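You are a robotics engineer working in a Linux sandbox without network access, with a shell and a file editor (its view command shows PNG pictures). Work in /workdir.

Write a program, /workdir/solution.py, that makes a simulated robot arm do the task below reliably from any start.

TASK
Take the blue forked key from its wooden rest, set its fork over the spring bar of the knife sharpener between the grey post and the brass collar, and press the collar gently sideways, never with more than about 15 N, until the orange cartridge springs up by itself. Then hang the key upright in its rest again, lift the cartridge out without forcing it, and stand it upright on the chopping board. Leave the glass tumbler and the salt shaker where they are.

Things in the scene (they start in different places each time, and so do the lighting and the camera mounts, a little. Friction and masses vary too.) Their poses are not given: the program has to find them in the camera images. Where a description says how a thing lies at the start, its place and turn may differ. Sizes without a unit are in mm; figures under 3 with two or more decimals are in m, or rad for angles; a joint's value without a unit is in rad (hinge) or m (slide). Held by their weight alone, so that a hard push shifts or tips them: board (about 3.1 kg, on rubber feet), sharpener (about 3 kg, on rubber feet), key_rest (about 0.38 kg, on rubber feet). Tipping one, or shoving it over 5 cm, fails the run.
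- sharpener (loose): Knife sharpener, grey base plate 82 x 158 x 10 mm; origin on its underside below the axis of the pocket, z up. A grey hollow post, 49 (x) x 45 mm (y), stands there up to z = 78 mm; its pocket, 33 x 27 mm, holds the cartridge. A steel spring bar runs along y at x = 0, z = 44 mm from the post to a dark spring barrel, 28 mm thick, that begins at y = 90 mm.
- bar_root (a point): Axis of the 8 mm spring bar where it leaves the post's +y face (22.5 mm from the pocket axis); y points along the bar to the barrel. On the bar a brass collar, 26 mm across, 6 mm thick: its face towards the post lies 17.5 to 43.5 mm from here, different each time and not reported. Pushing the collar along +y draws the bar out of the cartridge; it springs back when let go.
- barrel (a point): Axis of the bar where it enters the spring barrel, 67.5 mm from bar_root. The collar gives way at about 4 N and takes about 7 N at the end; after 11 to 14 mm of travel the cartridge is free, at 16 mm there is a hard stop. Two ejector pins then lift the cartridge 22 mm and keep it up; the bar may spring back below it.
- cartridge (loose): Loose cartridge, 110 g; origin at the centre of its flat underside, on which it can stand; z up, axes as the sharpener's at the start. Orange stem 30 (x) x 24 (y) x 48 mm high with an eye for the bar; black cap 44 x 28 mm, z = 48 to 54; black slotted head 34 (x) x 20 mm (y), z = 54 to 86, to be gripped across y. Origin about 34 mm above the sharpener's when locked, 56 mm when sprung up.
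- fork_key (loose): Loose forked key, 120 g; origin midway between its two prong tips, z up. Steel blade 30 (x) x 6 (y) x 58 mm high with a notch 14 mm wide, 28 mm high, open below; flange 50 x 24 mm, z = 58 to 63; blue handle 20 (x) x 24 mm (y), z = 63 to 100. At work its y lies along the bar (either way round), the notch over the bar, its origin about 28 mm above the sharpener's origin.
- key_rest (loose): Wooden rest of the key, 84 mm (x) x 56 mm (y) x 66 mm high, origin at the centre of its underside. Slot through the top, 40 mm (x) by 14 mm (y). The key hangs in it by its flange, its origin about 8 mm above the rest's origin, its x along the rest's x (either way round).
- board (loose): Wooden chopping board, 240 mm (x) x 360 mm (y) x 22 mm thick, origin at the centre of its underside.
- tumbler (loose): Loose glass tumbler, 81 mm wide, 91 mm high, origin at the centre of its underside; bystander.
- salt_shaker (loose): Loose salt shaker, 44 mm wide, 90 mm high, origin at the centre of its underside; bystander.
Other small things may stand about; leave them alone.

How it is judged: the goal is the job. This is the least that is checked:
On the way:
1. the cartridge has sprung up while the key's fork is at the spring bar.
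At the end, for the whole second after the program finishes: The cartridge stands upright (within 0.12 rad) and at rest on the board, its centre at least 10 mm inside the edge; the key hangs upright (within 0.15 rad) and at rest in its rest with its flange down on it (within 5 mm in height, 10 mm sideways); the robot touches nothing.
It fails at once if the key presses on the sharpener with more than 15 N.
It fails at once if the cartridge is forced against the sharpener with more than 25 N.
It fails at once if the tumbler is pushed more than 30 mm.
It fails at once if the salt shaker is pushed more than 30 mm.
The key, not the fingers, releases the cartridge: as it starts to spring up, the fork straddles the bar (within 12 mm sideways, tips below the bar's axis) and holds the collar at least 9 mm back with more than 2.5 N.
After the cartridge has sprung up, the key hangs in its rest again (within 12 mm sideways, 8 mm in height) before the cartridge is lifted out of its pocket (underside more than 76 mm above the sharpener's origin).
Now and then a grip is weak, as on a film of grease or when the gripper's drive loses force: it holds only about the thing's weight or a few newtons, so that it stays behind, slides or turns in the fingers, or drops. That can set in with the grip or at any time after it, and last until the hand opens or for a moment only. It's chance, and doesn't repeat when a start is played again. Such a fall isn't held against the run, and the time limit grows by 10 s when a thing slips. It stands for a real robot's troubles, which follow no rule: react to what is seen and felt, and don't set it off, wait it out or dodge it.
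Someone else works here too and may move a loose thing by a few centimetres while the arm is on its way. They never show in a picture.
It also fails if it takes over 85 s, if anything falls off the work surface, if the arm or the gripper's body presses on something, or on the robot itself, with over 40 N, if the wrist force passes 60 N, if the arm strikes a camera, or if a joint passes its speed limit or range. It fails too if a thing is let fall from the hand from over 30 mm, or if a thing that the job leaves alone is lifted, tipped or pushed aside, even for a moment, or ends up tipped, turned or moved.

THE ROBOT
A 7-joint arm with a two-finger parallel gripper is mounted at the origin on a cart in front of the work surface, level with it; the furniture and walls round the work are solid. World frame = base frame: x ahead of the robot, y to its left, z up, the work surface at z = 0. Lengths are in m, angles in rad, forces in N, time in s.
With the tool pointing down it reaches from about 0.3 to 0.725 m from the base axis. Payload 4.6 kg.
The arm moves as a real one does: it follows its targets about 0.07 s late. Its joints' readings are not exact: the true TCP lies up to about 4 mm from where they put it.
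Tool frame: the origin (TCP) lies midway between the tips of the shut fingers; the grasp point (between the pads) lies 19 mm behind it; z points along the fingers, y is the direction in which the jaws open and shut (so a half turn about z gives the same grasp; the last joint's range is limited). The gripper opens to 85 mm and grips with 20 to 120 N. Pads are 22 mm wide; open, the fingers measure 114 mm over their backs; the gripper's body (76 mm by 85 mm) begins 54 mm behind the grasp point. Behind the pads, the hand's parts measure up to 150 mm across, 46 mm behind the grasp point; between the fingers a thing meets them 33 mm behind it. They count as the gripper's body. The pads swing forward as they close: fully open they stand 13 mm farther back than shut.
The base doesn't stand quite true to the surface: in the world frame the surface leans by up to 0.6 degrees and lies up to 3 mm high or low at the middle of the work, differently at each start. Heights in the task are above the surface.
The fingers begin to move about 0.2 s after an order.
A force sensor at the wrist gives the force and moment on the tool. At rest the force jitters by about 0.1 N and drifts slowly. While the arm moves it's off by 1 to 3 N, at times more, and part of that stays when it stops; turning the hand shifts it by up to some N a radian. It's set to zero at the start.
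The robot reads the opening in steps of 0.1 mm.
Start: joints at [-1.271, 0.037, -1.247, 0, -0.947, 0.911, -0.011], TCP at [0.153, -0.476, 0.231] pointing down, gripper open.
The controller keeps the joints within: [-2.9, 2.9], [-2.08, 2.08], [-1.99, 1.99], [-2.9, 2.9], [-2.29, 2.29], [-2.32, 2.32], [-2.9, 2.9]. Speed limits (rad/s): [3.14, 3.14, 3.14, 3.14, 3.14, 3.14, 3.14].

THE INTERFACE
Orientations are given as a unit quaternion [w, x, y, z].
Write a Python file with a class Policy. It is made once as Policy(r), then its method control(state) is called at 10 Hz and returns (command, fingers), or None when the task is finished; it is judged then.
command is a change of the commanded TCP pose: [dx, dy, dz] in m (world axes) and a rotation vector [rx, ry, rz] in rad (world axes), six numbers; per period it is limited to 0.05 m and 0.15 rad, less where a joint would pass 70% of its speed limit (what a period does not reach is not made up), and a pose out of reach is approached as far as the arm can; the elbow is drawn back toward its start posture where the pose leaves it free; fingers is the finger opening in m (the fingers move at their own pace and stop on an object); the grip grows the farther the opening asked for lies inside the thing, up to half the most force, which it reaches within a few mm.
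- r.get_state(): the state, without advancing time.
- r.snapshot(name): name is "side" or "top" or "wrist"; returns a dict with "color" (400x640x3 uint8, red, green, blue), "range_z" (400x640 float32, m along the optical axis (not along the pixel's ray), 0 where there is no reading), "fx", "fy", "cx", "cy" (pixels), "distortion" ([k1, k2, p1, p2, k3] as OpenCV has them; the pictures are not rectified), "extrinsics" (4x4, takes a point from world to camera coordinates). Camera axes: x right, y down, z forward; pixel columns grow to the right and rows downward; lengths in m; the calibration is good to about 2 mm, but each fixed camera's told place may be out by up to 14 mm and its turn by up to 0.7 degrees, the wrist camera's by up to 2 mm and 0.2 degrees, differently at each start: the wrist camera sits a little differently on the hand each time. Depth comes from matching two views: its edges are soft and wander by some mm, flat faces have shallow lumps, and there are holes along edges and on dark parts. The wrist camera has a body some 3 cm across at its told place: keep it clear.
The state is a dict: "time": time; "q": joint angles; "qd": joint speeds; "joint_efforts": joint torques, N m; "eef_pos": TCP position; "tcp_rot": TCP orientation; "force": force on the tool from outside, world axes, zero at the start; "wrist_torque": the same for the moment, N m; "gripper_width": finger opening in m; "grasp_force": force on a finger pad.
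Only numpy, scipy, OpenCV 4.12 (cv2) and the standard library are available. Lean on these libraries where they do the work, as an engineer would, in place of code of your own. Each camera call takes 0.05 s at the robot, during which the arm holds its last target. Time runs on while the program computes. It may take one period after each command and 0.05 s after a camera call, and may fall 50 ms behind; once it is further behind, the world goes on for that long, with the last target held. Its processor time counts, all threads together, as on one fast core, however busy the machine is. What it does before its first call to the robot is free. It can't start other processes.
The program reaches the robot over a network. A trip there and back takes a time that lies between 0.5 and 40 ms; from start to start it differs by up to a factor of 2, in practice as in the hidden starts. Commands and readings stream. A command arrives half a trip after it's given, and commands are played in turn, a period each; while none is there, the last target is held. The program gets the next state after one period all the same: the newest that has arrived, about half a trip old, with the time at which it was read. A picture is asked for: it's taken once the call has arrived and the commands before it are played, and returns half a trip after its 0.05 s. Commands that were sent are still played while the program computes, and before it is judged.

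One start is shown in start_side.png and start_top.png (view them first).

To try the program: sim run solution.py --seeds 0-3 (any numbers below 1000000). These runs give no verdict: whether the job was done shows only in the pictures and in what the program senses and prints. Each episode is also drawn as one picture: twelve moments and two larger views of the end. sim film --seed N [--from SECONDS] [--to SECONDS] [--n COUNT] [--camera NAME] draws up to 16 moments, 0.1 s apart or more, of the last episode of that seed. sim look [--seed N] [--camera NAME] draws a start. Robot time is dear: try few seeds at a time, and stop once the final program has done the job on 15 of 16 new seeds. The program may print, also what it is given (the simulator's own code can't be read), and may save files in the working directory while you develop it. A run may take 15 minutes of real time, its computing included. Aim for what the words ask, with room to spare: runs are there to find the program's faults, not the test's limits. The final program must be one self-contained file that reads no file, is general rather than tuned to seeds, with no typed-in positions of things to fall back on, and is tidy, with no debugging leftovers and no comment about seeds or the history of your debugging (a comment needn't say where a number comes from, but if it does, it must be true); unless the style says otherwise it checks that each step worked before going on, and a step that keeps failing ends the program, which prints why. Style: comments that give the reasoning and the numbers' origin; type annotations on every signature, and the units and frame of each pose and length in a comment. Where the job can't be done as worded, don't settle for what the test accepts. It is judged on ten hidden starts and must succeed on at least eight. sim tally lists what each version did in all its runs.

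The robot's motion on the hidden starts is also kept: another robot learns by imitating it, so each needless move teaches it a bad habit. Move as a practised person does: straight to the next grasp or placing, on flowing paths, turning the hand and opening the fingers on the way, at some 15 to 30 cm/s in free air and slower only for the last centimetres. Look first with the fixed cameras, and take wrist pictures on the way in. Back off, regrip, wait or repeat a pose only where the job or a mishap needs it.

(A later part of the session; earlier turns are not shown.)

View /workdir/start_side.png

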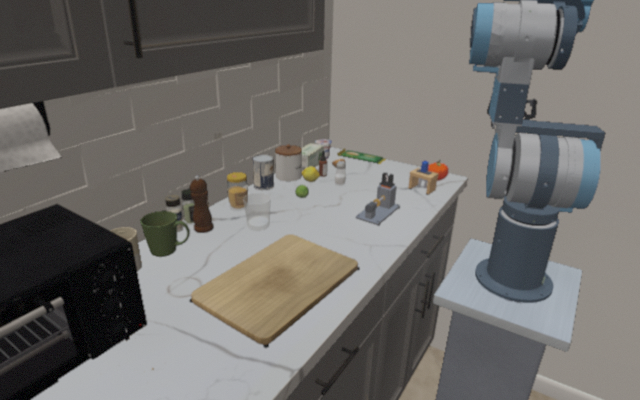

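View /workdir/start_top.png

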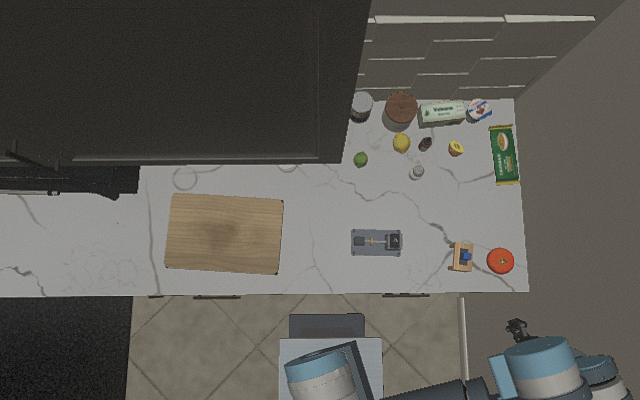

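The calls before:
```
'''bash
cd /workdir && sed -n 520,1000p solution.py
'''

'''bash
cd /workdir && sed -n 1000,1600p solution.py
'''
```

```text
    height = points[:, 2] - level
    cuts = view.eye + (points - view.eye) * ((level - view.eye[2]) / (points[:, 2:] - view.eye[2]))
    near = BOARD.distance(apply(np.linalg.inv(guess), cuts)) < 70 * MM
    on, off = near & (abs(height) < 6 * MM), near & (height < -10 * MM)
    if on.sum() < 300:
        return None
    places, side = np.r_[cuts[on], cuts[off]][:, :2], np.r_[np.ones(on.sum()), -np.ones(off.sum())]
    start = np.r_[guess[:2, 3], yaw_of(guess)]

    def misfit(flat: Array) -> Array:
        """How far (m) each pixel is on the wrong side for a centre and yaw, and a faint pull to the guess."""
        outside = (abs((places - flat[:2]) @ turn("z", flat[2])[:2, :2]) - BOARD.boxes[0, :2, 1]).max(1)
        return np.r_[np.maximum(side * outside, 0), 0.1 * (flat - start)]

    flat = least_squares(misfit, start, loss="soft_l1", f_scale=MM, x_scale=(1, 1, 5), xtol=1e-4, max_nfev=25).x
    wrong = misfit(flat)[:-3] > 5 * MM
    if wrong.sum() > 0.1 * on.sum():
        return None
    # Over its size the surface's lean matters, so the top is fitted as a plane.
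    top = points[on][~wrong[:on.sum()]]
    slope_x, slope_y, z = np.linalg.lstsq(np.c_[top[:, :2] - flat[:2], np.ones(len(top))], top[:, 2], rcond=None)[0]
    lean = Rotation.from_rotvec((slope_y, -slope_x, 0)).as_matrix()
    return make_pose((*flat[:2], z - BOARD_HEIGHT), lean @ turn("z", flat[2]))


def find_collar(view: View, sharpener: Array) -> Optional[float]:
    """y (m, sharpener frame) of the collar's face towards the post, seen from the post's side."""
    box = np.array(list(itertools.product((-15, 15), (36, 92), (29, 59)))) * MM
    region = np.zeros(view.depth.shape, np.uint8)
    cv2.fillConvexPoly(region, cv2.convexHull(view.project(apply(sharpener, box))[0].astype(np.int32)), 1)
    pixels = np.argwhere(region)
    red, green, blue = view.color[region > 0].astype(np.float32).T
    pixels = pixels[(red > 1.7 * blue) & (green > 1.3 * blue) & (green > 0.55 * red) & (red > 40)]  # brass
    if len(pixels) < 40:
        return None
    # Cut the rays with the endless cylinder of the collar's rim: the last cuts mark its far face.
    eye = apply(np.linalg.inv(sharpener), view.eye) - (0, 0, BAR_HEIGHT)
    rays = view.rays(pixels[:, ::-1]) @ sharpener[:3, :3]
    a, b = (rays[:, ::2] ** 2).sum(1), rays[:, ::2] @ eye[::2]
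    root = b * b - a * (eye[::2] @ eye[::2] - COLLAR_RADIUS ** 2)
    hit = root > 0.3 * a * COLLAR_RADIUS ** 2  # grazing rays are too sensitive
    if hit.sum() < 30:
        return None
    cuts = eye[1] + rays[hit, 1] * (-b[hit] - np.sqrt(root[hit])) / a[hit]
    face = float(np.percentile(cuts, 98)) - COLLAR_THICKNESS
    return face if COLLAR_RANGE[0] - 3 * MM < face < COLLAR_RANGE[1] + 3 * MM else None


def cartridge_rise(view: View, sharpener: Array) -> float:
    """How far (m) the cartridge's head stands above its locked height."""
    points = apply(np.linalg.inv(sharpener), view.cloud(3).reshape(-1, 3))
    rise = points[:, 2] - LOCKED_HEIGHT - CARTRIDGE_HEIGHT
    head = (abs(points[:, 0]) < 17 * MM) & (abs(points[:, 1]) < 8 * MM) & (rise > -10 * MM) & (rise < 28 * MM)
    return float(np.percentile(rise[head], 80)) if head.sum() > 15 else 0.0


def find_cabinet(view: View) -> Array:
    """World position (m) of the lower near right corner of the wall cabinet, from the top camera."""
    points = view.cloud(3).reshape(-1, 3)
    x, y, z = points.T
    front = points[(x > 0.45) & (x < 0.75) & (abs(y) < 0.4) & (z > 0.45) & (z < 0.9)]
    if len(front) < 50:
        return np.full(3, 10.0)  # nothing hangs within reach
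    return np.percentile(front, 0.3, axis=0) - (0, 0, 30 * MM)  # its lower edge is seen at a graze


# ----------------------------------------------------------------------------
# Motion. "Coords" are a tool pose in the world as six numbers: x, y, z (m), the
# hand's lean as a level rotation vector (rad), and its yaw (rad).
# ----------------------------------------------------------------------------

PERIOD = 0.1  # s
CRUISE_SPEED = 0.19  # mean m/s of a stroke, which peaks at pi/2 times that: 30 cm/s
TURN_SPEED = 0.85  # mean rad/s, for a peak below the limit of 0.15 rad a period
CABINET_MARGIN = 20 * MM  # about the top camera's error at that height

# The arm's chain, fitted to its joint and TCP readings: each joint's axis and the link that follows it
# (m, in the joint's frame).
JOINT_AXES = np.array([(0, 0, 1), (0, 1, 0), (0, -1, 0), (0, 0, 1), (0, -1, 0), (0, 1, 0), (0, 0, 1)], float)
LINKS = np.array([(0, 0, 0.296), (0, 0, 0.277), (0, 0, 0), (0, 0, 0.396), (0, 0, 0.14), (0, 0.006, 0.368), (0, 0, 0)])
JOINT_LIMITS = np.array([2.9, 2.08, 1.99, 2.9, 2.29, 2.32, 2.9])
START_JOINTS = np.array([-1.271, 0.037, -1.247, 0, -0.947, 0.911, -0.011])
# Spheres round the housings of joints 5 and 6, from their outline in the fixed cameras:
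# joint index, offset along the joint's y (m) and radius (m).
HOUSINGS = [(4, 0.05, 0.07), (4, -0.02, 0.07), (5, -0.015, 0.055), (5, -0.06, 0.055), (5, -0.1, 0.055)]
# Spheres round the hand, from the knuckles back, and its camera: centre (tool frame) and radius, m.
HAND = np.array([(0, 42, -55, 22), (0, -42, -55, 22), (0, 0, -110, 48), (0, 0, -160, 48), (80, 17, -148, 25),
                 (45, 8, -165, 30), (0, 0, -220, 38), (0, 0, -290, 38)]) * MM


def rotation_of(coords: Array) -> Array:
    """Tool orientations (..., 3, 3), world, of coords (..., 6)."""
    lean = Rotation.from_rotvec(coords[..., 3:] * (1, 1, 0))
    return (lean * Rotation.from_rotvec(coords[..., 3:] * (0, 0, 1))).as_matrix() @ DOWN


def coords_of(pose: Array) -> Array:
    """Coords of a tool pose (world), with the yaw that lies in the last joint's range."""
    up = -pose[:3, 2]
    lean = np.array([-up[1], up[0], 0]) / np.sinc(np.arccos(np.clip(up[2], -1, 1)) / np.pi)
    yaw = yaw_of(Rotation.from_rotvec(-lean).as_matrix() @ pose[:3, :3])
    wrist = pose[:3, 3] + LINKS[5, 2] * up
    bearing = np.arctan2(wrist[1], wrist[0])  # the last joint is at zero for this yaw
    return np.r_[pose[:3, 3], lean[:2], bearing + wrap(yaw - bearing, 2 * np.pi)]


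def slant_of(pose: Array) -> float:
    """Angle (rad) between a tool's z and its parent frame's -z."""
    return np.pi - lean_of(pose)


def at_height(coords: Array, z: float) -> Array:
    """The same coords at the height z (m, world)."""
    return np.r_[coords[:2], z, coords[3:]]


def level_gap(move: Array) -> float:
    """Size (m) of a change of coords without its height; a turn counts at a lever of 0.1 m."""
    return float(max(np.linalg.norm(move[:2]), 0.1 * np.linalg.norm(move[3:])))


class Arm:
    """The arm's postures for a row of coords (n, 6), found much as the controller finds them."""

    def __init__(self, coords: Array) -> None:
        wanted = rotation_of(coords) @ turn("z", np.pi)  # the tool is mounted half a turn round
        wrist = coords[:, :3] - LINKS[5, 2] * wanted[:, :, 2]
        bearing = np.arctan2(wrist[:, 1], wrist[:, 0])
        joints = np.c_[bearing, np.tile((0.3, -1.2, 0, -0.8, 0.85), (len(coords), 1)), bearing - coords[:, 5]]
        for gain in (0.8, 0.8, 0.8, 0.5, 0.0, 0.0):  # the last rounds only close in on the pose
            frames = Rotation.from_rotvec((joints[..., None] * JOINT_AXES).reshape(-1, 3)).as_matrix()
            frames = frames.reshape(-1, 7, 3, 3)
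            for i in range(1, 7):
                frames[:, i] = frames[:, i - 1] @ frames[:, i]
            links = np.einsum("njab,jb->nja", frames, LINKS)
            origins = links.cumsum(1) - links
            axes = np.einsum("njab,jb->nja", frames, JOINT_AXES)
            jacobian = np.concatenate([np.cross(axes, origins[:, 6:] - origins), axes], axis=2)  # n, joint, 6
            error = np.c_[coords[:, :3] - origins[:, 6],
                          Rotation.from_matrix(wanted @ frames[:, 6].transpose(0, 2, 1)).as_rotvec()]
            # The spare freedom draws the pitch joints back to the start posture.
            pull = gain * (START_JOINTS - joints) * (0, 1, 1, 1, 1, 1, 0)
            rest = error - np.einsum("nja,nj->na", jacobian, pull)
            gram = jacobian.transpose(0, 2, 1) @ jacobian + 1e-4 * np.eye(6)
            joints = joints + np.clip(pull + (jacobian @ np.linalg.solve(gram, rest[..., None]))[..., 0], -0.6, 0.6)
        # Rad to the nearest joint limit or to a stretched elbow; negative if a pose is not reached.
        self.play = np.where(np.linalg.norm(error[:, :3], axis=1) < 10 * MM,
                             np.minimum((JOINT_LIMITS - abs(joints)).min(1), -0.3 - joints[:, 2]), -1.0)
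        self.centres = np.stack([origins[:, j] + y * frames[:, j, :, 1] for j, y, _ in HOUSINGS], axis=1)  # world, m
        self.radii = np.array([radius for _, _, radius in HOUSINGS])

    def cabinet_room(self, cabinet: Array) -> Array:
        """Room (m) in each posture between the wrist and the cabinet with that corner (world, m)."""
        return (np.linalg.norm(np.maximum(cabinet - self.centres, 0), axis=2) - self.radii).min(1)


def route(start: Array, goal: Array, cabinet: Array) -> tuple[float, Array, Arm]:
    """Least bow (m) towards the robot that keeps a move off the cabinet, with coords and postures along it."""
    phase = np.linspace(0, np.pi, 15)[:, None]
    line = start + (goal - start) * (0.5 - 0.5 * np.cos(phase))
    tried = []
    for bow in (0.0, 0.02, 0.04, 0.065, 0.09, 0.12):
        coords = line - bow * np.sin(phase) ** 2 * np.eye(6)[0]
        arm = Arm(coords)
        room = arm.cabinet_room(cabinet)
        if tried and arm.play.min() < 0:
            break
        tried.append((bow, coords, arm))
        if room.min() > min(CABINET_MARGIN, room[0] - 3 * MM, room[-1] - 3 * MM):
            break
    return tried[-1]


@dataclass
class Stroke:
    """One eased piece of motion: a change of coords over some periods."""
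    move: Array
    ticks: int
    done: int  # negative while it waits to begin

    @property
    def share(self) -> float:
        return 0.5 - 0.5 * np.cos(np.pi * np.clip(self.done / self.ticks, 0, 1))


class Path:
    """The commanded coords as a sum of strokes.

    Overlapping strokes round off corners and take in corrections without a stop.
    """

    def __init__(self, coords: Array) -> None:
        self.now = self.end = coords  # commanded so far; where the strokes under way lead
        self.strokes: list[Stroke] = []

    @property
    def pose(self) -> Array:
        """Commanded tool pose, world."""
        return make_pose(self.now[:3], rotation_of(self.now))

    @property
    def ticks_left(self) -> int:
        return max((s.ticks - s.done for s in self.strokes), default=0)

    def add(self, move: Sequence[float], speed: float, least: int = 3, delay: int = 0) -> Stroke:
        """Add a change of coords, or a shift (m), at a mean speed (m/s), over at least `least` periods."""
        move = np.r_[move, np.zeros(6 - len(move))]
        # Leaning swings the whole wrist, so it goes more slowly than yawing.
        seconds = max(np.linalg.norm(move[:3]) / speed, np.linalg.norm(move[3:] * (1.6, 1.6, 1)) / TURN_SPEED)
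        self.strokes.append(Stroke(move, max(least, 1, int(np.ceil(seconds / PERIOD))), -delay))
        self.end = self.end + move
        return self.strokes[-1]

    def steer(self, goal: Array, speed: float = CRUISE_SPEED, least: int = 3) -> Stroke:
        """Head for a tool pose (world), leaving the height alone."""
        return self.add(at_height(coords_of(goal) - self.end, 0.0), speed, least)

    def lift_to(self, z: float, speed: float = CRUISE_SPEED, least: int = 3, delay: int = 0) -> None:
        """Head for the height z (m, world), leaving the rest alone."""
        self.add((0, 0, z - self.end[2]), speed, least, delay)

    def halt(self) -> None:
        """Drop what is left of the strokes."""
        self.end, self.strokes = self.now, []

    def advance(self) -> Array:
        """The next period's command: shift (m) and rotation vector (rad), world axes."""
        for stroke in self.strokes:
            stroke.done += 1
        self.strokes = [s for s in self.strokes if s.done < s.ticks]
        before, self.now = self.now, self.end - sum((1 - s.share) * s.move for s in self.strokes)
        return np.r_[(self.now - before)[:3],
                     Rotation.from_matrix(rotation_of(self.now) @ rotation_of(before).T).as_rotvec()]


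# ----------------------------------------------------------------------------
# Planning the pick-up of a fallen thing
# ----------------------------------------------------------------------------

TURN_HEIGHT = 0.225  # m, world: with the TCP here a held thing clears the sharpener however it is turned
FINGER_SPARE = 13 * MM  # on each side of what is to be gripped


@dataclass
class Plan:
    """How to pick a fallen thing up and put it down."""
    merit: float
    grasp: Array  # tool pose, thing's frame
    spare: float  # m on each side that the fingers open wider than the thing
    seat: Array  # where the thing is put, world pose


def on_edge(thing: Thing, pose: Array) -> bool:
    """Whether it is the key, lying on the narrow side of its flange with its tips in the air."""
    return thing is THE_KEY and abs(pose[2, 0]) > 0.7 and lean_of(pose) > 1.7


class Planner:
    """Weighs grasps by the room that hand and wrist have on the whole way."""

    def __init__(self, thing: Thing, start: Array, clutter: Array, solids: Sequence[tuple[Model, Array]],
                 floor: float, cabinet: Array) -> None:
        """Start coords; clutter points, solids' poses, the counter's level and the cabinet's corner (world, m)."""
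        self.thing, self.start, self.floor, self.cabinet = thing, start, floor, cabinet
        self.clutter = cKDTree(clutter)
        self.solids = [(model, np.linalg.inv(pose)) for model, pose in solids]
        self.grasps = slanted_grasps(thing)

    def free_space(self, points: Array) -> Array:
        """Distance (m) from world points (..., 3) to the nearest obstacle."""
        return np.min([points[..., 2] - self.floor, self.clutter.query(points, distance_upper_bound=0.1)[0],
                       *(model.distance(apply(inverse, points)) for model, inverse in self.solids)], axis=0)

    def finger_spare(self, pick: Array, width: float) -> Optional[float]:
        """How much wider (m a side) than `width` (m) the fingers can open at a tool pose (world), if at all."""
        for spare in (FINGER_SPARE, 6 * MM):
            inner = width / 2 + spare
            # Corners of the pads, 8 mm thick, and of the fingers behind them, 15 mm thick.
            corners = [(x, side * y, z) for x in (-11 * MM, 11 * MM) for side in (-1, 1) for y, z in
                       ((width / 2, 0), (inner + 8 * MM, 0), (inner + 15 * MM, -20 * MM), (inner + 15 * MM, -38 * MM))]
            if self.free_space(apply(pick, np.array(corners))).min() > 2.5 * MM:
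                return spare
        return None

    def room(self, coords: Array, arm: Optional[Arm] = None) -> float:
        """Least margin (m) of hand and wrist over coords (n, 6); 0.1 rad of joint play counts as 10 mm."""
        hand = coords[:, None, :3] + HAND[:, :3] @ rotation_of(coords).transpose(0, 2, 1)
        room = (self.free_space(hand) - HAND[:, 3]).min()
        if room > 0:
            arm = arm or Arm(coords)
            room = min(room, (self.free_space(arm.centres) - arm.radii).min(), 0.1 * arm.play.min() - 3 * MM,
                       arm.cabinet_room(self.cabinet).min() - 8 * MM)
        return float(room)

    def leg_room(self, start: Array, goal: Array) -> float:
        """Least margin (m) from start coords, over at the turning height and down to goal coords."""
        above = at_height(goal, TURN_HEIGHT)
        room = self.room(np.linspace(above, goal, 7))
        if room > 0:
            room = min(room, self.room(*route(at_height(start, TURN_HEIGHT), above, self.cabinet)[1:]))
        return room

    def best(self, pose: Array, seats: Sequence[Array], steepest: float, margin: float = 0.0) -> Optional[Plan]:
        """Best way to take the thing from a world pose to one of the seats (world poses).

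        The hand slants at most `steepest` (rad) and keeps `margin` (m) of room.
        """
        options = []
        for index, grasp in enumerate(self.grasps):
            pick = pose @ grasp
            if slant_of(pick) > steepest or abs(pick[2, 1]) > 0.6:
                continue
            puts = [(seat, coords_of(seat @ grasp)) for seat in seats if slant_of(seat @ grasp) < steepest]
            spare = self.finger_spare(pick, grip_width(self.thing, grasp)) if puts else None
            if spare is None:
                continue
            there = coords_of(pick)
            depth = grasp[:2, 3] @ grasp[:2, 2]  # a deeper grip holds better
            blind = max(0.0, grasp[2, 0] - 0.5)  # with the camera high up, the hand hides the seat
            for seat, put in puts:
                turning = abs(there[5] - self.start[5]) + abs(put[5] - there[5])
                merit = 30 * (depth + spare) - blind - 0.3 * (grasp[2, 3] < self.thing.shoulder) - there[3:5] @ there[3:5] - put[3:5] @ put[3:5] - 0.08 * turning
                options.append((Plan(merit, grasp, spare, seat), index, there, put))
        best, pick_room = None, {}
        for plan, index, there, put in sorted(options, key=lambda option: -option[0].merit):
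            if best is not None and plan.merit + 0.3 < best.merit:
                break
            if index not in pick_room:
                pick_room[index] = self.leg_room(self.start, there)
            room = min(pick_room[index], self.leg_room(there, put)) if pick_room[index] > margin else 0.0
            plan.merit += 0.3 * min(room / (15 * MM), 1.0)
            if room > margin and (best is None or plan.merit > best.merit):
                best = plan
        return best

    def upright(self, pose: Array, seats: Sequence[Array], margin: float = 0.0) -> Optional[Plan]:
        """From a world pose straight to a seat: the turn from lying to upright is shared between both ends."""
        return self.best(pose, seats, np.radians(63), margin)

    def lay_out(self, pose: Array, spot: Array, seats: Sequence[Array]) -> Optional[Plan]:
        """From a world pose to lying likewise at a spot (world, m), headed so that `upright` can follow."""
        def lying(rotation: Array) -> Array:
            low = (self.thing.model.corners @ rotation[2]).min()
            return make_pose(np.r_[spot[:2] - self.thing.shoulder * rotation[:2, 2], spot[2] - low], rotation)

        # The hand slants most freely sideways, so the thing should lie about square to the robot's reach.
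        present, square = np.arctan2(pose[1, 2], pose[0, 2]), np.arctan2(spot[1], spot[0]) + np.pi / 2
        sides = sorted((square, square + np.pi), key=lambda heading: abs(wrap(heading - present, 2 * np.pi)))
        for heading in np.add.outer(sides, (0, 0.35, -0.35, 0.7, -0.7)).ravel():
            seat = lying(turn("z", heading - present) @ pose[:3, :3])
            plan = self.best(pose, [seat], np.radians(45))
            if on_edge(self.thing, pose):  # it will be tipped onto its flat side
                seat = lying(turn("z", heading + np.pi / 2) @ turn("x", np.pi / 2))
            if plan is not None and self.upright(seat, seats, 4 * MM) is not None:
                return plan
        return None


# ----------------------------------------------------------------------------
# The job. Steps are generators that yield once per control period.
# ----------------------------------------------------------------------------

Step = Generator[None, None, None]
Goal = Callable[[], Array]  # a tool pose (world), worked out afresh from what was last seen
Sight = Callable[[View], bool]  # updates poses from a picture; says whether it could

OPEN_WIDTH = 20 * MM + 2 * FINGER_SPARE  # for both the key's handle and the cartridge's head
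FIRM_GRIP = 25.0  # N; a sound grip reads about 60
TRIES = 4


@dataclass
class Grip:
    """A thing in the hand."""
    thing: Thing
    grasp: Array  # intended tool pose, thing's frame
    pose: Array  # the thing in the tool frame, as the wrist camera sees it
    width: float  # finger opening at the last look, m
    heading: float = 0.0  # rad about z that the thing is turned on its seat
    trusted: bool = True  # fit to press the collar


class Policy:
    """Unlocks the cartridge with the key, hangs the key up and stands the cartridge on the board."""

    def __init__(self, r: Any) -> None:
        self.robot = r
        self.state = r.get_state()
        self.path = Path(coords_of(self.tool))
        self.fingers = OPEN_WIDTH
        self.top = View(r.snapshot("top"))
        # The wrist camera in the tool frame: as told, and as corrected from what the jaws hold.
        self.told_mount = self.mount = np.linalg.inv(self.tool) @ View(r.snapshot("wrist")).pose
        self.rest = self.sharpener = self.board = self.key = self.cartridge = np.eye(4)  # world poses
        self.surveyed: list[Array] = []  # rest, sharpener and board as the top camera had them
        self.collar = COLLAR_RANGE[0]  # y of the collar's face, m, sharpener frame
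        self.cabinet = find_cabinet(self.top)
        self.grip: Optional[Grip] = None
        self.astray: Optional[Thing] = None  # a thing that left the hand and is not accounted for
        self.fallen = np.eye(4)  # its world pose, when last seen
        self.floor = 0.0  # world z of the counter round it, m
        self.sprung = self.placed = False
        self.steps = self.job()

    def control(self, state: dict[str, Any]) -> Optional[tuple[Array, float]]:
        """One period: a change of the tool pose (m, rad; world axes) and the finger opening (m)."""
        self.state = state
        try:
            next(self.steps)
        except StopIteration:
            return None
        except Mishap as mishap:
            print(f"Stopped: {mishap}")
            return None
        return self.path.advance(), self.fingers

    # -- Sensing --------------------------------------------------------------

    @property
    def tool(self) -> Array:
        """Measured tool pose, world."""
        rotation = Rotation.from_quat(self.state["tcp_rot"], scalar_first=True)
        return make_pose(self.state["eef_pos"], rotation.as_matrix())

    @property
    def force(self) -> Array:
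        """Wrist force, N, world axes. Its zero wanders, so only short-term changes count."""
        return np.asarray(self.state["force"], float)

    @property
    def stirred(self) -> bool:
        """Whether the opening has changed since the last look, as it does when a held thing slides."""
        return self.grip is not None and abs(self.state["gripper_width"] - self.grip.width) > 0.25 * MM

    @property
    def overhang(self) -> float:
        """How far (m) the held thing reaches below the TCP."""
        if self.grip is None:
            return 0.0
        return float(self.path.now[2] - apply(self.path.pose @ self.grip.pose, self.grip.thing.model.corners)[:, 2].min())

    def look(self) -> View:
        """Take a wrist picture, and see in it how a held thing sits in the hand."""
        shot = self.robot.snapshot("wrist")
        tool = np.linalg.inv(self.told_mount @ shot["extrinsics"])  # at the moment of the picture
        if self.grip is not None:
            self.see_grip(View(shot, tool @ self.mount), tool, self.grip)
        return View(shot, tool @ self.mount)

    def see_grip(self, view: View, tool: Array, grip: Grip) -> None:
        """Update the held thing's pose in the tool frame; `tool` is the tool's world pose for the picture."""
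        model = grip.thing.model
        free = np.r_[1, 1, 1, abs(grip.grasp[:3, 1]).round()]  # flat pads let it turn about the jaws' axis only
        best = fit_model(view, model, tool @ grip.pose, free)
        for swing, slide in itertools.product((0, -0.2, 0.2, -0.45, 0.45, -0.8, 0.8), (0, 9 * MM, 18 * MM)):
            if best.score > 0.7:
                break
            slip = make_pose((0, 0, slide - 10 * MM), turn("y", swing)) @ shift(0, 0, 10 * MM)  # about the pads
            guess = fit_model(view, model, tool @ slip @ np.linalg.inv(grip.grasp), free, (16, 12)).pose
            fit = fit_model(view, model, guess, free)
            best = fit if fit.score > best.score + 0.05 else best
        grip.width = self.state["gripper_width"]
        if best.score < GOOD_SCORE:
            raise Mishap(f"the {grip.thing.name} cannot be made out in the hand")
        grip.pose = np.linalg.inv(tool) @ best.pose
        offset = grip.pose @ grip.grasp  # the intended grasp in the actual one
        # The jaws centre what they hold, so what is seen off centre is the camera's own offset.
        if best.score > 0.8:
            centred = shift(0, -offset[1, 3], 0)
            self.mount, grip.pose = centred @ self.mount, centred @ grip.pose
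        # A small slip is allowed for; a larger one leaves too little of the handle between the pads.
        grip.trusted &= offset[2, 3] < 12 * MM and lean_of(offset) < 0.1

    def see_rest(self, view: View) -> bool:
        pose = locate(view, REST, self.rest)
        self.rest = self.rest if pose is None else pose
        return pose is not None

    def see_hung_key(self, view: View) -> bool:
        """The key has some play in its slot, so it is fitted by itself."""
        if not self.see_rest(view):
```

```text
        if not self.see_rest(view):
            return False
        self.key = self.rest @ shift(0, 0, HANG_HEIGHT)
        fit = fit_model(view, HUNG_KEY, fit_model(view, HUNG_KEY, self.key, STANDING, (12, 9)).pose, STANDING)
        if fit.score < GOOD_SCORE or abs((fit.pose - self.key)[2, 3]) > 3 * MM:
            return False
        self.key = fit.pose
        return True

    def see_sharpener(self, view: View) -> bool:
        pose = locate(view, SHARPENER, self.sharpener)
        self.sharpener = self.sharpener if pose is None else pose
        return pose is not None

    def see_collar(self, view: View) -> bool:
        collar = find_collar(view, self.sharpener) if self.see_sharpener(view) else None
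        self.collar = collar or self.collar
        return collar is not None

    def see_sprung_cartridge(self, view: View) -> bool:
        """Gripping it just where it stands puts no side load on the pocket."""
        if not self.see_sharpener(view):
            return False
        self.cartridge = self.sharpener @ shift(0, 0, SPRUNG_HEIGHT)
        fit = fit_model(view, CARTRIDGE_TOP, self.cartridge, np.array([1, 1, 1, 0, 0, 0.0]), (5, 3, 3, 2))
        if fit.score < 0.4 or np.linalg.norm((fit.pose - self.cartridge)[:3, 3]) > 5 * MM:
            return False
        self.cartridge = fit.pose
        return True

    def see_board(self, view: View) -> bool:
        pose = find_board(view, self.board)
        self.board = self.board if pose is None else pose
        return pose is not None

    def see_fallen(self, view: View) -> bool:
        """Follow the stray thing, or search the picture for it by its colours."""
        model, channels = self.astray.model, view.color.astype(np.float32).transpose(2, 0, 1)
        fit = fit_model(view, model, self.fallen, LOOSE)
        for z, colour in self.astray.marks:
            if fit.score < 0.75:
                trials = locate_fallen(view, model, colour(*channels), np.array([0, 0, z]),
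                                       self.floor, self.solids())
                fit = max([fit, *trials], key=lambda f: f.outline + f.faces)
        if fit.score < GOOD_SCORE:
            return False
        # Of its two like poses, keep the one that a grasp may already be planned for.
        twin = fit.pose[:3, 0] @ self.fallen[:3, 0] < 0
        self.fallen = fit.pose @ make_pose((0, 0, 0), turn("z", np.pi * twin))
        return True

    def solids(self) -> list[tuple[Model, Array]]:
        """The things that a stray thing may lie against, with their world poses."""
        if self.astray is THE_KEY:
            other = CARTRIDGE, self.sharpener @ shift(0, 0, SPRUNG_HEIGHT if self.sprung else LOCKED_HEIGHT)
        else:
            other = HUNG_KEY, self.key
        return [(REST_BODY, self.rest), (SHARPENER_BODY, self.sharpener), (BOARD, self.board), other]

    def carry_pose(self, seat: Array) -> Array:
        """Tool pose (world) that brings the held thing onto a seat (world pose)."""
        return seat @ make_pose((0, 0, 0), turn("z", self.grip.heading)) @ np.linalg.inv(self.grip.pose)

    def board_seat(self) -> Array:
        """World pose for the cartridge, turned as in its pocket, 70 mm inside the board's nearer end.

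        It is on the middle line, away from the counter's edge, unless the wrist would meet the cabinet.
        """
        side = np.sign(apply(np.linalg.inv(self.board), np.zeros(3)))  # where the robot is
        places = apply(self.board, np.array([(side[0] * x, side[1] * 110, 22) for x in range(0, 86, 5)]) * MM)
        raised = np.c_[places + (0, 0, 0.13), np.zeros((len(places), 3))]
        roomy = Arm(raised).cabinet_room(self.cabinet) > 2.5 * CABINET_MARGIN
        return make_pose(places[roomy.argmax() if roomy.any() else -1], turn("z", yaw_of(self.sharpener)))

    def stands_on_board(self, pose: Array) -> bool:
        """Whether a world pose of the cartridge is upright with all of its foot on the board."""
        place = apply(np.linalg.inv(self.board), pose[:3, 3])
        return bool(lean_of(pose) < 0.09 and abs(place[2] - BOARD_HEIGHT) < 6 * MM
                    and np.all(abs(place[:2]) < BOARD.boxes[0, :2, 1] - 22 * MM))

    # -- Moves ----------------------------------------------------------------

    def tick(self, zero: Optional[Array] = None, limit: float = np.inf) -> Step:
        """Let a period pass, watching the grip, and the force against a zero (N, world axes)."""
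        before = self.force
        yield
        grip = self.grip
        if grip is not None:
            grip.trusted &= self.state["grasp_force"] > FIRM_GRIP or self.stirred
            if self.state["gripper_width"] < max(grip_width(grip.thing, grip.grasp) - 7 * MM, 2 * MM):
                self.astray, self.fallen, self.grip = grip.thing, self.tool @ grip.pose, None
                raise Mishap(f"the {grip.thing.name} slid out of the fingers")
        if zero is not None and np.linalg.norm(self.force - zero) > limit:
            raise Mishap("something is in the way")
        if self.path.ticks_left and np.linalg.norm(self.force) > np.linalg.norm(before) + 20.0:
            raise Mishap("the hand bumped into something")

    def finish(self, early: int = 0, limit: float = np.inf) -> Step:
        """Follow the path until `early` periods before its end, unless the force changes by `limit` N."""
        zero = self.force
        while self.path.ticks_left > early:
            yield from self.tick(zero, limit)

    def within(self, gap: float) -> bool:
        """Whether the level part of the path has at most `gap` (m) to go."""
        return level_gap(self.path.end - self.path.now) <= gap

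    def rise(self, clear: float, top: float, speed: float = 0.16) -> Step:
        """Start rising by `top` (m) and return once risen by `clear` (m), so the next move joins on."""
        z = self.path.end[2]
        self.path.lift_to(z + top, speed, 5)
        while self.path.now[2] < z + clear:
            yield from self.tick()

    def lift_out(self, rim: float, top: float, speed: float) -> Step:
        """Lift the held thing's lowest point towards `top`; return once it is seen above `rim` (world z, m)."""
        for _ in range(TRIES):
            overhang = self.overhang
            self.path.lift_to(max(top + overhang, self.path.end[2]), speed, 5)
            yield from self.tick()  # relieves the pressure on its seat that closing the fingers leaves
            zero = self.force
            while self.path.now[2] - overhang < rim:
                yield from self.tick(zero, 12.0)  # it binds
            self.look()
            if self.path.now[2] - self.overhang > rim - 2 * MM:
                return
        raise Mishap(f"the {self.grip.thing.name} keeps sliding")

    def set_out(self, goal: Array) -> Stroke:
        """Start the level move to a tool pose (world), bowed towards the robot if the cabinet is near."""
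        bow = route(self.path.end, at_height(coords_of(goal), self.path.end[2]), self.cabinet)[0]
        transit = self.path.steer(goal)
        if bow > 0:
            half = transit.ticks // 2
            self.path.add((-bow, 0, 0), CRUISE_SPEED, half)
            self.path.add((bow, 0, 0), CRUISE_SPEED, half, delay=half)
        return transit

    def travel(self, goal: Goal, see: Sight, name: str, above: float, glide: float) -> Step:
        """Move to `above` (m) over the goal, sinking only in the last `glide` (m), and look on the way."""
        transit = self.set_out(goal())
        z = goal()[2, 3] + above
        if z > self.path.end[2]:
            self.path.lift_to(z, least=5)
        else:
            share = max(0.0, 1 - glide / max(level_gap(transit.move), MM))
            delay = int(transit.ticks * np.arccos(1 - 2 * share) / np.pi)  # inverse of the easing
            self.path.lift_to(z, 0.12, min(transit.ticks - delay, 8), delay)
        # Where to look, until the target has been seen from close by. A slanted hand
        # may hide it at the end, so it looks early as well.
        gaps = ([0.13, 0.09] if slant_of(goal()) > 0.3 else []) + [55 * MM, 12 * MM, MM, MM]
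        while gaps:
            while not (self.within(gaps[0]) or self.stirred):
                yield from self.tick()
            view, seen = self.look(), False
            if self.within(gaps[0]):
                seen = see(view) & (gaps.pop(0) < 60 * MM)
            self.path.steer(goal(), least=max(3, transit.ticks - transit.done))
            if goal()[2, 3] + above > self.path.end[2] + 3 * MM:  # the held thing has slid down
                self.path.lift_to(goal()[2, 3] + above)
            yield from self.tick()
            if seen:
                return
        raise Mishap(f"the wrist camera does not show the {name}")

    def line_up(self, goal: Goal, see: Sight, name: str, above: float, room: float = np.inf) -> Step:
        """Take the last look while slowing down `above` (m) the goal, where there is `room` (m) to correct."""
        while not self.within(12 * MM):
            yield from self.tick()
        if abs(goal()[2, 3] + above - self.path.end[2]) > 5 * MM:
            self.path.lift_to(goal()[2, 3] + above, 0.12)
        for _ in range(TRIES):
            yield from self.finish(2, 12.0)
            seen = see(self.look())
            error = level_gap(coords_of(goal()) - self.path.end)
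            if error > room:
                raise Mishap(f"the {name} is no longer where it was")
            self.path.steer(goal(), 0.1)
            if seen and error < 4 * MM:
                return
            yield from self.tick()
        raise Mishap(f"cannot line up with the {name}")

    def close_on(self, thing: Thing, grasp: Array) -> Step:
        """Close the fingers on a thing, with `grasp` in its frame; a grip that feels weak is taken again."""
        width = grip_width(thing, grasp)
        for _ in range(2):
            self.fingers = max(width - 10 * MM, 0.0)  # well inside the thing, for the full grip
            for _ in range(9):  # 0.2 s to start and 0.2 s to close, twice over
                yield from self.tick()
                opening = self.state["gripper_width"]  # reads up to 2 mm low, as the pads yield
                if self.state["grasp_force"] > 2 * FIRM_GRIP and -5 * MM < opening - width < 3 * MM:
                    self.grip, self.astray = Grip(thing, grasp, np.linalg.inv(grasp), opening), None
                    return
            yield from self.open_fingers(width)
        raise Mishap(f"the fingers get no firm hold on the {thing.name}")

    def open_fingers(self, width: float) -> Step:
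        """Open the fingers until they are clear of a thing of that width (m)."""
        self.fingers = max(OPEN_WIDTH, width + 2 * FINGER_SPARE)
        for _ in range(10):
            yield from self.tick()
            if self.state["gripper_width"] > width + 4 * MM:
                return
        raise Mishap("the fingers do not open")

    def take(self, thing: Thing, pose: Callable[[], Array], grasp: Array, see: Sight, glide: float) -> Step:
        """Go to a standing thing at a world pose and grip it from above, with `grasp` in its frame."""
        def goal() -> Array:
            return pose() @ grasp

        above = thing.model.corners[:, 2].max() - grasp[2, 3] + 13 * MM  # the fingertips clear its top
        self.fingers = OPEN_WIDTH
        yield from self.travel(goal, see, thing.name, above, glide)
        yield from self.line_up(goal, see, thing.name, above)
        self.path.lift_to(goal()[2, 3], 0.08)
        yield from self.finish(2, 12.0)  # the fingers start 0.2 s after the order
        yield from self.close_on(thing, grasp)

    def put(self, seat: Callable[[], Array], see: Sight, name: str, above: float, glide: float) -> Step:
        """Carry the held thing to a seat (world pose), feel for it from `above` (m) and let go."""
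        def goal() -> Array:
            return self.carry_pose(seat())

        slanted = slant_of(goal()) > 0.3

        def see_or_recall(view: View) -> bool:
            return see(view) or slanted

        yield from self.travel(goal, see_or_recall, name, above, glide)
        yield from self.line_up(goal, see_or_recall, name, above)
        if slanted:  # the seat may have been out of sight, so feel the way in
            self.path.lift_to(goal()[2, 3] + max(above - 16 * MM, 4 * MM), 0.015)
            yield from self.finish(0, 5.0)
        self.path.lift_to(goal()[2, 3] + 2 * MM, 0.07, 5)
        yield from self.finish(0, 9.0)
        zero = self.force
        for _ in range(10):
            self.path.add((0, 0, -0.5 * MM), 1.0, 1)  # contact is stiff: some 25 N a mm (measured)
            yield from self.tick()
            if (self.force - zero)[2] > 2.5:
                self.path.add((0, 0, 0.5 * MM), 1.0, 1)  # takes back the step still under way
                break
        else:  # a weak grip gives way without a felt touch
            self.look()
            if self.path.end[2] - goal()[2, 3] > 2 * MM:
                raise Mishap(f"the {self.grip.thing.name} does not come down on the {name}")
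        grip, self.grip = self.grip, None
        self.astray, self.fallen = grip.thing, self.tool @ grip.pose  # until it is seen in its place
        yield from self.open_fingers(grip_width(grip.thing, grip.grasp))

    # -- Steps ----------------------------------------------------------------

    def take_key(self) -> Step:
        yield from self.take(THE_KEY, lambda: self.key, KEY_GRASP, self.see_hung_key, 0.2)
        z = self.rest[2, 3]
        yield from self.lift_out(z + REST_HEIGHT - 5 * MM, z + 0.14, 0.16)

    def unlock(self) -> Step:
        """Set the fork over the bar, press the collar until the cartridge is up, and withdraw."""
        def goal() -> Array:
            if not self.grip.trusted:
                raise Mishap("the key has slipped too far to press with")
            # 4 mm off the collar leaves at least 7 mm to the post.
            return self.carry_pose(self.sharpener @ shift(0, self.collar - BLADE_HALF - 4 * MM, FORK_HEIGHT))

        yield from self.travel(goal, self.see_collar, "collar", 112 * MM, 0.0)  # tips 20 mm over the cartridge
        yield from self.line_up(goal, self.see_collar, "collar", 57 * MM, 8 * MM)  # tips 7 mm over the post
        self.path.lift_to(goal()[2, 3], 0.06)
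        yield from self.finish(2, 7.0)
        yield from self.press_collar()
        self.path.add(-self.sharpener[:3, 1] * max(self.collar_travel() + 2 * MM, 0.0), 0.04)  # ease it back
        yield from self.finish(1)
        head = self.sharpener[2, 3] + SPRUNG_HEIGHT + CARTRIDGE_HEIGHT
        yield from self.lift_out(head - 5 * MM, head + 20 * MM, 0.16)
        if not self.sprung:
            self.grip.trusted = False  # a fresh grip before the next try
            raise Mishap("the cartridge did not spring up")

    def collar_travel(self) -> float:
        """How far (m) the blade, as commanded, stands past the collar's face at rest."""
        level = BAR_HEIGHT - FORK_HEIGHT
        touching = np.array(list(itertools.product((0,), (-BLADE_HALF, BLADE_HALF), (level - 10 * MM, level + 10 * MM))))
        return float(apply(np.linalg.inv(self.sharpener) @ self.path.pose @ self.grip.pose, touching)[:, 1].max()
                     - self.collar)

    def press_collar(self) -> Step:
        """Press in one gentle stroke and hold until the cartridge is seen to be up."""
        along, zero = self.sharpener[:3, 1], self.force
        target = 15.2 * MM  # arm and pads yield about 1.2 mm (measured), leaving the 14 mm that free it

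        def push() -> float:
            return float((zero - self.force) @ along)

        for _ in range(10):
            start = self.collar_travel()
            self.path.add(along * (target - start), 0.018, 1)
            yield from self.tick()
            # 10 N is the hard stop; no 4 N preload after 5 mm is a key turning in the fingers.
            while self.path.ticks_left and push() < 10.0 and (push() > 2.2 or self.collar_travel() < max(start, 0) + 5 * MM):
                yield from self.tick()
            self.path.halt()
            yield from self.tick()
            rise = cartridge_rise(self.look(), self.sharpener)
            self.sprung = rise > SPRUNG_HEIGHT - LOCKED_HEIGHT - 4 * MM
            if self.sprung or (rise < 3 * MM and not self.grip.trusted):
                return
            if rise < 3 * MM and push() < 9.0:
                target = max(target, self.collar_travel() + 0.5 * MM)
            else:
                target = self.collar_travel() - 0.3 * MM * (push() > 10.0)

    def hang_key(self) -> Step:
        # The last look is with the tips 10 mm over the slot.
        yield from self.put(lambda: self.rest @ shift(0, 0, HANG_HEIGHT), self.see_rest, "key rest", 68 * MM, 70 * MM)
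        slanted = slant_of(self.path.pose) > 0.3
        yield from self.rise(70 * MM if slanted else 35 * MM, 90 * MM if self.sprung or slanted else 50 * MM)
        if not self.see_hung_key(self.look()):
            raise Mishap("the key does not hang in its rest")
        self.astray = None

    def take_cartridge(self) -> Step:
        self.cartridge = self.sharpener @ shift(0, 0, SPRUNG_HEIGHT)
        yield from self.take(THE_CARTRIDGE, lambda: self.cartridge, CARTRIDGE_GRASP, self.see_sprung_cartridge, 40 * MM)
        rim = self.sharpener[2, 3] + POST_HEIGHT
        yield from self.lift_out(rim + 2 * MM, rim + 20 * MM, 0.05)  # slowly, since the pocket is snug

    def place_cartridge(self) -> Step:
        # Once past the sharpener, which ends 130 mm from the pocket, it is carried low in case it slips.
        glide = np.linalg.norm((self.board_seat() - self.sharpener)[:2, 3]) - 0.13
        yield from self.put(self.board_seat, self.see_board, "board", 20 * MM, glide)
        yield from self.rise(38 * MM, 45 * MM, 0.1)
        if not (self.see_fallen(self.look()) and self.stands_on_board(self.fallen)):
            raise Mishap("the cartridge does not stand on the board")
        self.astray, self.placed = None, True
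        yield from self.finish()

    # -- Recovery -------------------------------------------------------------

    def back_off(self) -> Step:
        """After a mishap, rise until the hand and what it holds clear the sprung cartridge."""
        self.path.halt()
        if self.grip is None and self.fingers < OPEN_WIDTH:
            yield from self.open_fingers(self.state["gripper_width"])
        self.path.lift_to(max(0.16 + self.overhang, self.path.now[2]), 0.12)
        yield from self.finish()
        yield from self.tick()
        if np.linalg.norm((self.tool - self.path.pose)[:3, 3]) > 5 * MM:  # the arm could not follow
            self.path = Path(coords_of(self.tool))

    def search(self) -> Generator[None, None, View]:
        """Look for the stray thing from above, where it left the hand, then to either side; return that picture."""
        thing, yaw = self.astray, self.path.end[5]
        lost = apply(self.fallen, np.array([0, 0, thing.shoulder]))[:2]
        # A picture covers some 0.25 m along the tool's x, and more across it.
        for step in (0.0, -0.17, 0.17):
            place = lost + step * np.array([np.cos(yaw), np.sin(yaw)])
            coords = np.array([[*place * np.clip(np.linalg.norm(place), 0.38, 0.68) / np.linalg.norm(place),
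                                TURN_HEIGHT, 0, 0, yaw]])
            while Arm(coords).cabinet_room(self.cabinet)[0] < 2 * CABINET_MARGIN and coords[0, 0] > 0.3:
                coords[0, 0] -= 10 * MM
            self.path.lift_to(TURN_HEIGHT, 0.12)
            yield from self.finish(4)
            self.set_out(make_pose(coords[0, :3], rotation_of(coords[0])))
            yield from self.finish()
            view = self.look()
            if (self.see_hung_key if thing is THE_KEY else self.see_sprung_cartridge)(view):
                self.astray = None  # it fell back into its place
                return view
            self.see_sharpener(view)
            self.see_board(view)
            self.floor = counter_level(view, self.rest[2, 3])
            if self.see_fallen(view):
                return view
        raise Mishap(f"the {thing.name} is nowhere to be seen")

    def clutter(self, view: View) -> Array:
        """World points (m) of the walls and of the things to be left alone, from the top camera and a wrist picture."""
        far = self.top.cloud(3).reshape(-1, 3)
        far = far[(far[:, 0] > 0.3) & (far[:, 2] > 35 * MM)]  # neither the robot nor the counter
        far = far[~np.all(far > self.cabinet - (30 * MM, 30 * MM, 0.4), axis=1)]  # nor the cabinet's blurred edges
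        for model, pose in zip((REST, SHARPENER, BOARD), self.surveyed):
            far = far[model.distance(apply(np.linalg.inv(pose), far)) > 35 * MM]
        # That camera's error is the smaller of the shifts it seems to have: one thing may have been moved.
        far[:, :2] += min(((now - then)[:2, 3] for now, then in zip((self.rest, self.sharpener), self.surveyed)),
                          key=np.linalg.norm)
        near = view.cloud(4).reshape(-1, 3)
        near = near[(near[:, 2] > self.floor + 8 * MM) & (near[:, 2] < 0.1)]
        # Soft depth edges smear points along the line of sight, so only level patches are kept.
        near = near[cKDTree(near).query_ball_point(near, 7 * MM, return_length=True) > 6]
        for model, pose in (*self.solids(), (self.astray.model, self.fallen)):
            near = near[model.distance(apply(np.linalg.inv(pose), near)) > 20 * MM]
        return np.r_[far, near]

    def free_spots(self, planner: Planner) -> list[Array]:
        """World places (m) on the counter or the board with room to lay the stray thing down, nearest first."""
        x, _, z = self.top.cloud(6).reshape(-1, 3).T
        edge = np.percentile(x[(x > 0.25) & (abs(z) < 20 * MM)], 1)  # the counter's front edge
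        places = np.array(list(itertools.product(edge + np.arange(0.11, 0.28, 0.04), np.arange(-0.4, 0.41, 0.05),
                                                 (self.floor, self.board[2, 3] + BOARD_HEIGHT))))
        disc = np.array([(r * np.cos(a), r * np.sin(a), 0) for r in (0.03, 0.06, 0.085) for a in np.arange(0, 6.2, 0.4)])
        clear = planner.free_space(places[:, None] + disc + (0, 0, 10 * MM)).min(1) > 7 * MM
        borne = planner.free_space(places[:, None] + 0.7 * disc).max(1) < 4 * MM
        roomy = Arm(np.c_[places[:, :2], np.tile((TURN_HEIGHT, 0, 0, 0), (len(places), 1))]).cabinet_room(self.cabinet)
        places = places[clear & borne & (roomy > CABINET_MARGIN)]
        spots: list[Array] = []
        for place in places[np.argsort(np.linalg.norm(places - self.fallen[:3, 3], axis=1))]:
            if all(np.linalg.norm(place - spot) > 70 * MM for spot in spots):
                spots.append(place)
        return spots[:5]

    def plan_pick_up(self, view: View, seats: Sequence[Array]) -> tuple[Optional[Plan], bool]:
        """A plan for the stray thing, and whether it leads straight to one of the seats (world poses)."""
        hidden = HIDDEN, shift(self.cabinet[0] + 70 * MM, self.cabinet[1], 0)
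        planner = Planner(self.astray, self.path.end, self.clutter(view), [*self.solids(), hidden], self.floor,
                          self.cabinet)
        plan = planner.upright(self.fallen, seats)
        if plan is not None:
            return plan, True
        # It points a way in which the hand cannot slant, so it is first laid down again, turned.
        for spot in self.free_spots(planner):
            plan = plan or planner.lay_out(self.fallen, spot, seats)
        return plan, False

    def fetch(self) -> Step:
        """Find the stray thing and pick it up so that it can be put in its place."""
        thing = self.astray
        view = yield from self.search()
        if self.astray is None:
            return
        if thing is THE_CARTRIDGE and self.stands_on_board(self.fallen):
            self.astray, self.placed = None, True
            return
        home = self.rest @ shift(0, 0, HANG_HEIGHT) if thing is THE_KEY else self.board_seat()
        seats = [home @ make_pose((0, 0, 0), turn("z", heading))
                 for heading in np.radians(range(0, 360, 180 if thing is THE_KEY else 30))]
        plan, direct = self.plan_pick_up(view, seats)
        if plan is None:
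            raise Mishap(f"the hand has no room to pick up the {thing.name}")
        yield from self.pick_up(thing, plan)
        if direct:
            self.grip.heading = yaw_of(np.linalg.inv(home) @ plan.seat)
            return
        yield from self.put(lambda: plan.seat, lambda _: True, "free spot", 20 * MM, 30 * MM)
        if on_edge(thing, plan.seat):
            yield from self.tip_over(plan.seat)

    def pick_up(self, thing: Thing, plan: Plan) -> Step:
        """Grip the stray thing as planned and lift it to the turning height."""
        def goal() -> Array:
            return self.fallen @ plan.grasp

        self.fingers = grip_width(thing, plan.grasp) + 2 * plan.spare
        above = TURN_HEIGHT - goal()[2, 3]
        yield from self.travel(goal, self.see_fallen, thing.name, above, 0.0)
        yield from self.line_up(goal, self.see_fallen, thing.name, 45 * MM, 15 * MM)
        self.path.lift_to(goal()[2, 3] + 5 * MM, 0.06)
        yield from self.finish(0, 9.0)
        zero, z = self.force, goal()[2, 3]
        while self.path.now[2] > z and (self.force - zero)[2] < 3.0:  # the tips come close to the counter
            self.path.add((0, 0, -0.7 * MM), 1.0, 1)
            yield from self.tick()
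        if (self.force - zero)[2] >= 3.0:
            self.path.add((0, 0, 2.5 * MM), 1.0, 2)
        yield from self.close_on(thing, plan.grasp)
        self.grip.trusted = False  # a key is hung up and taken afresh
        z = self.path.now[2] - self.overhang
        yield from self.lift_out(z + 25 * MM, z + 35 * MM, 0.06)
        self.path.lift_to(max(TURN_HEIGHT, self.path.end[2]), 0.14)
        yield from self.finish(3)

    def tip_over(self, key: Array) -> Step:
        """With the open fingers still astride the key (world pose), push its flange over from edge to flat."""
        self.fingers = 70 * MM
        top = apply(key, np.array([np.sign(key[2, 0]) * 25, 0, 60]) * MM)
        # At this opening the tips stand some 8 mm back, so they reach 12 mm down the flange.
        self.path.add(top - (0, 0, 20 * MM) - self.path.end[:3], 0.06, 5)
        yield from self.finish(0, 9.0)
        across = self.path.pose[:3, 1] * (1, 1, 0)
        self.path.add(across * np.sign(across[0]) * 52 * MM, 0.06)  # away from the counter's edge
        yield from self.finish(0, 9.0)

    def next_step(self) -> Callable[[], Step]:
        """What is to be done now, given what is in the hand and what has been done."""
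        if self.grip is None:
            if self.astray is not None:
                return self.fetch
            return self.take_cartridge if self.sprung else self.take_key
        if self.grip.thing is THE_CARTRIDGE:
            return self.place_cartridge
        return self.unlock if self.grip.trusted and not self.sprung else self.hang_key

    def job(self) -> Step:
        """Run the steps; after a mishap back off and go on from how things then stand."""
        self.surveyed = self.rest, self.sharpener, self.board = survey(self.top)
        self.key = self.rest @ shift(0, 0, HANG_HEIGHT)
        failures: Counter[str] = Counter()
        shaken = False
        while not self.placed:
            step = self.back_off if shaken else self.next_step()
            try:
                yield from step()
                shaken = False
            except Mishap as mishap:
                failures[step.__name__] += 1
                if failures[step.__name__] == TRIES:
                    raise Mishap(f"{step.__name__} failed {TRIES} times; last: {mishap}") from mishap
                print(f"{self.state['time']:.1f} s, {step.__name__}: {mishap}")
                shaken = True
```

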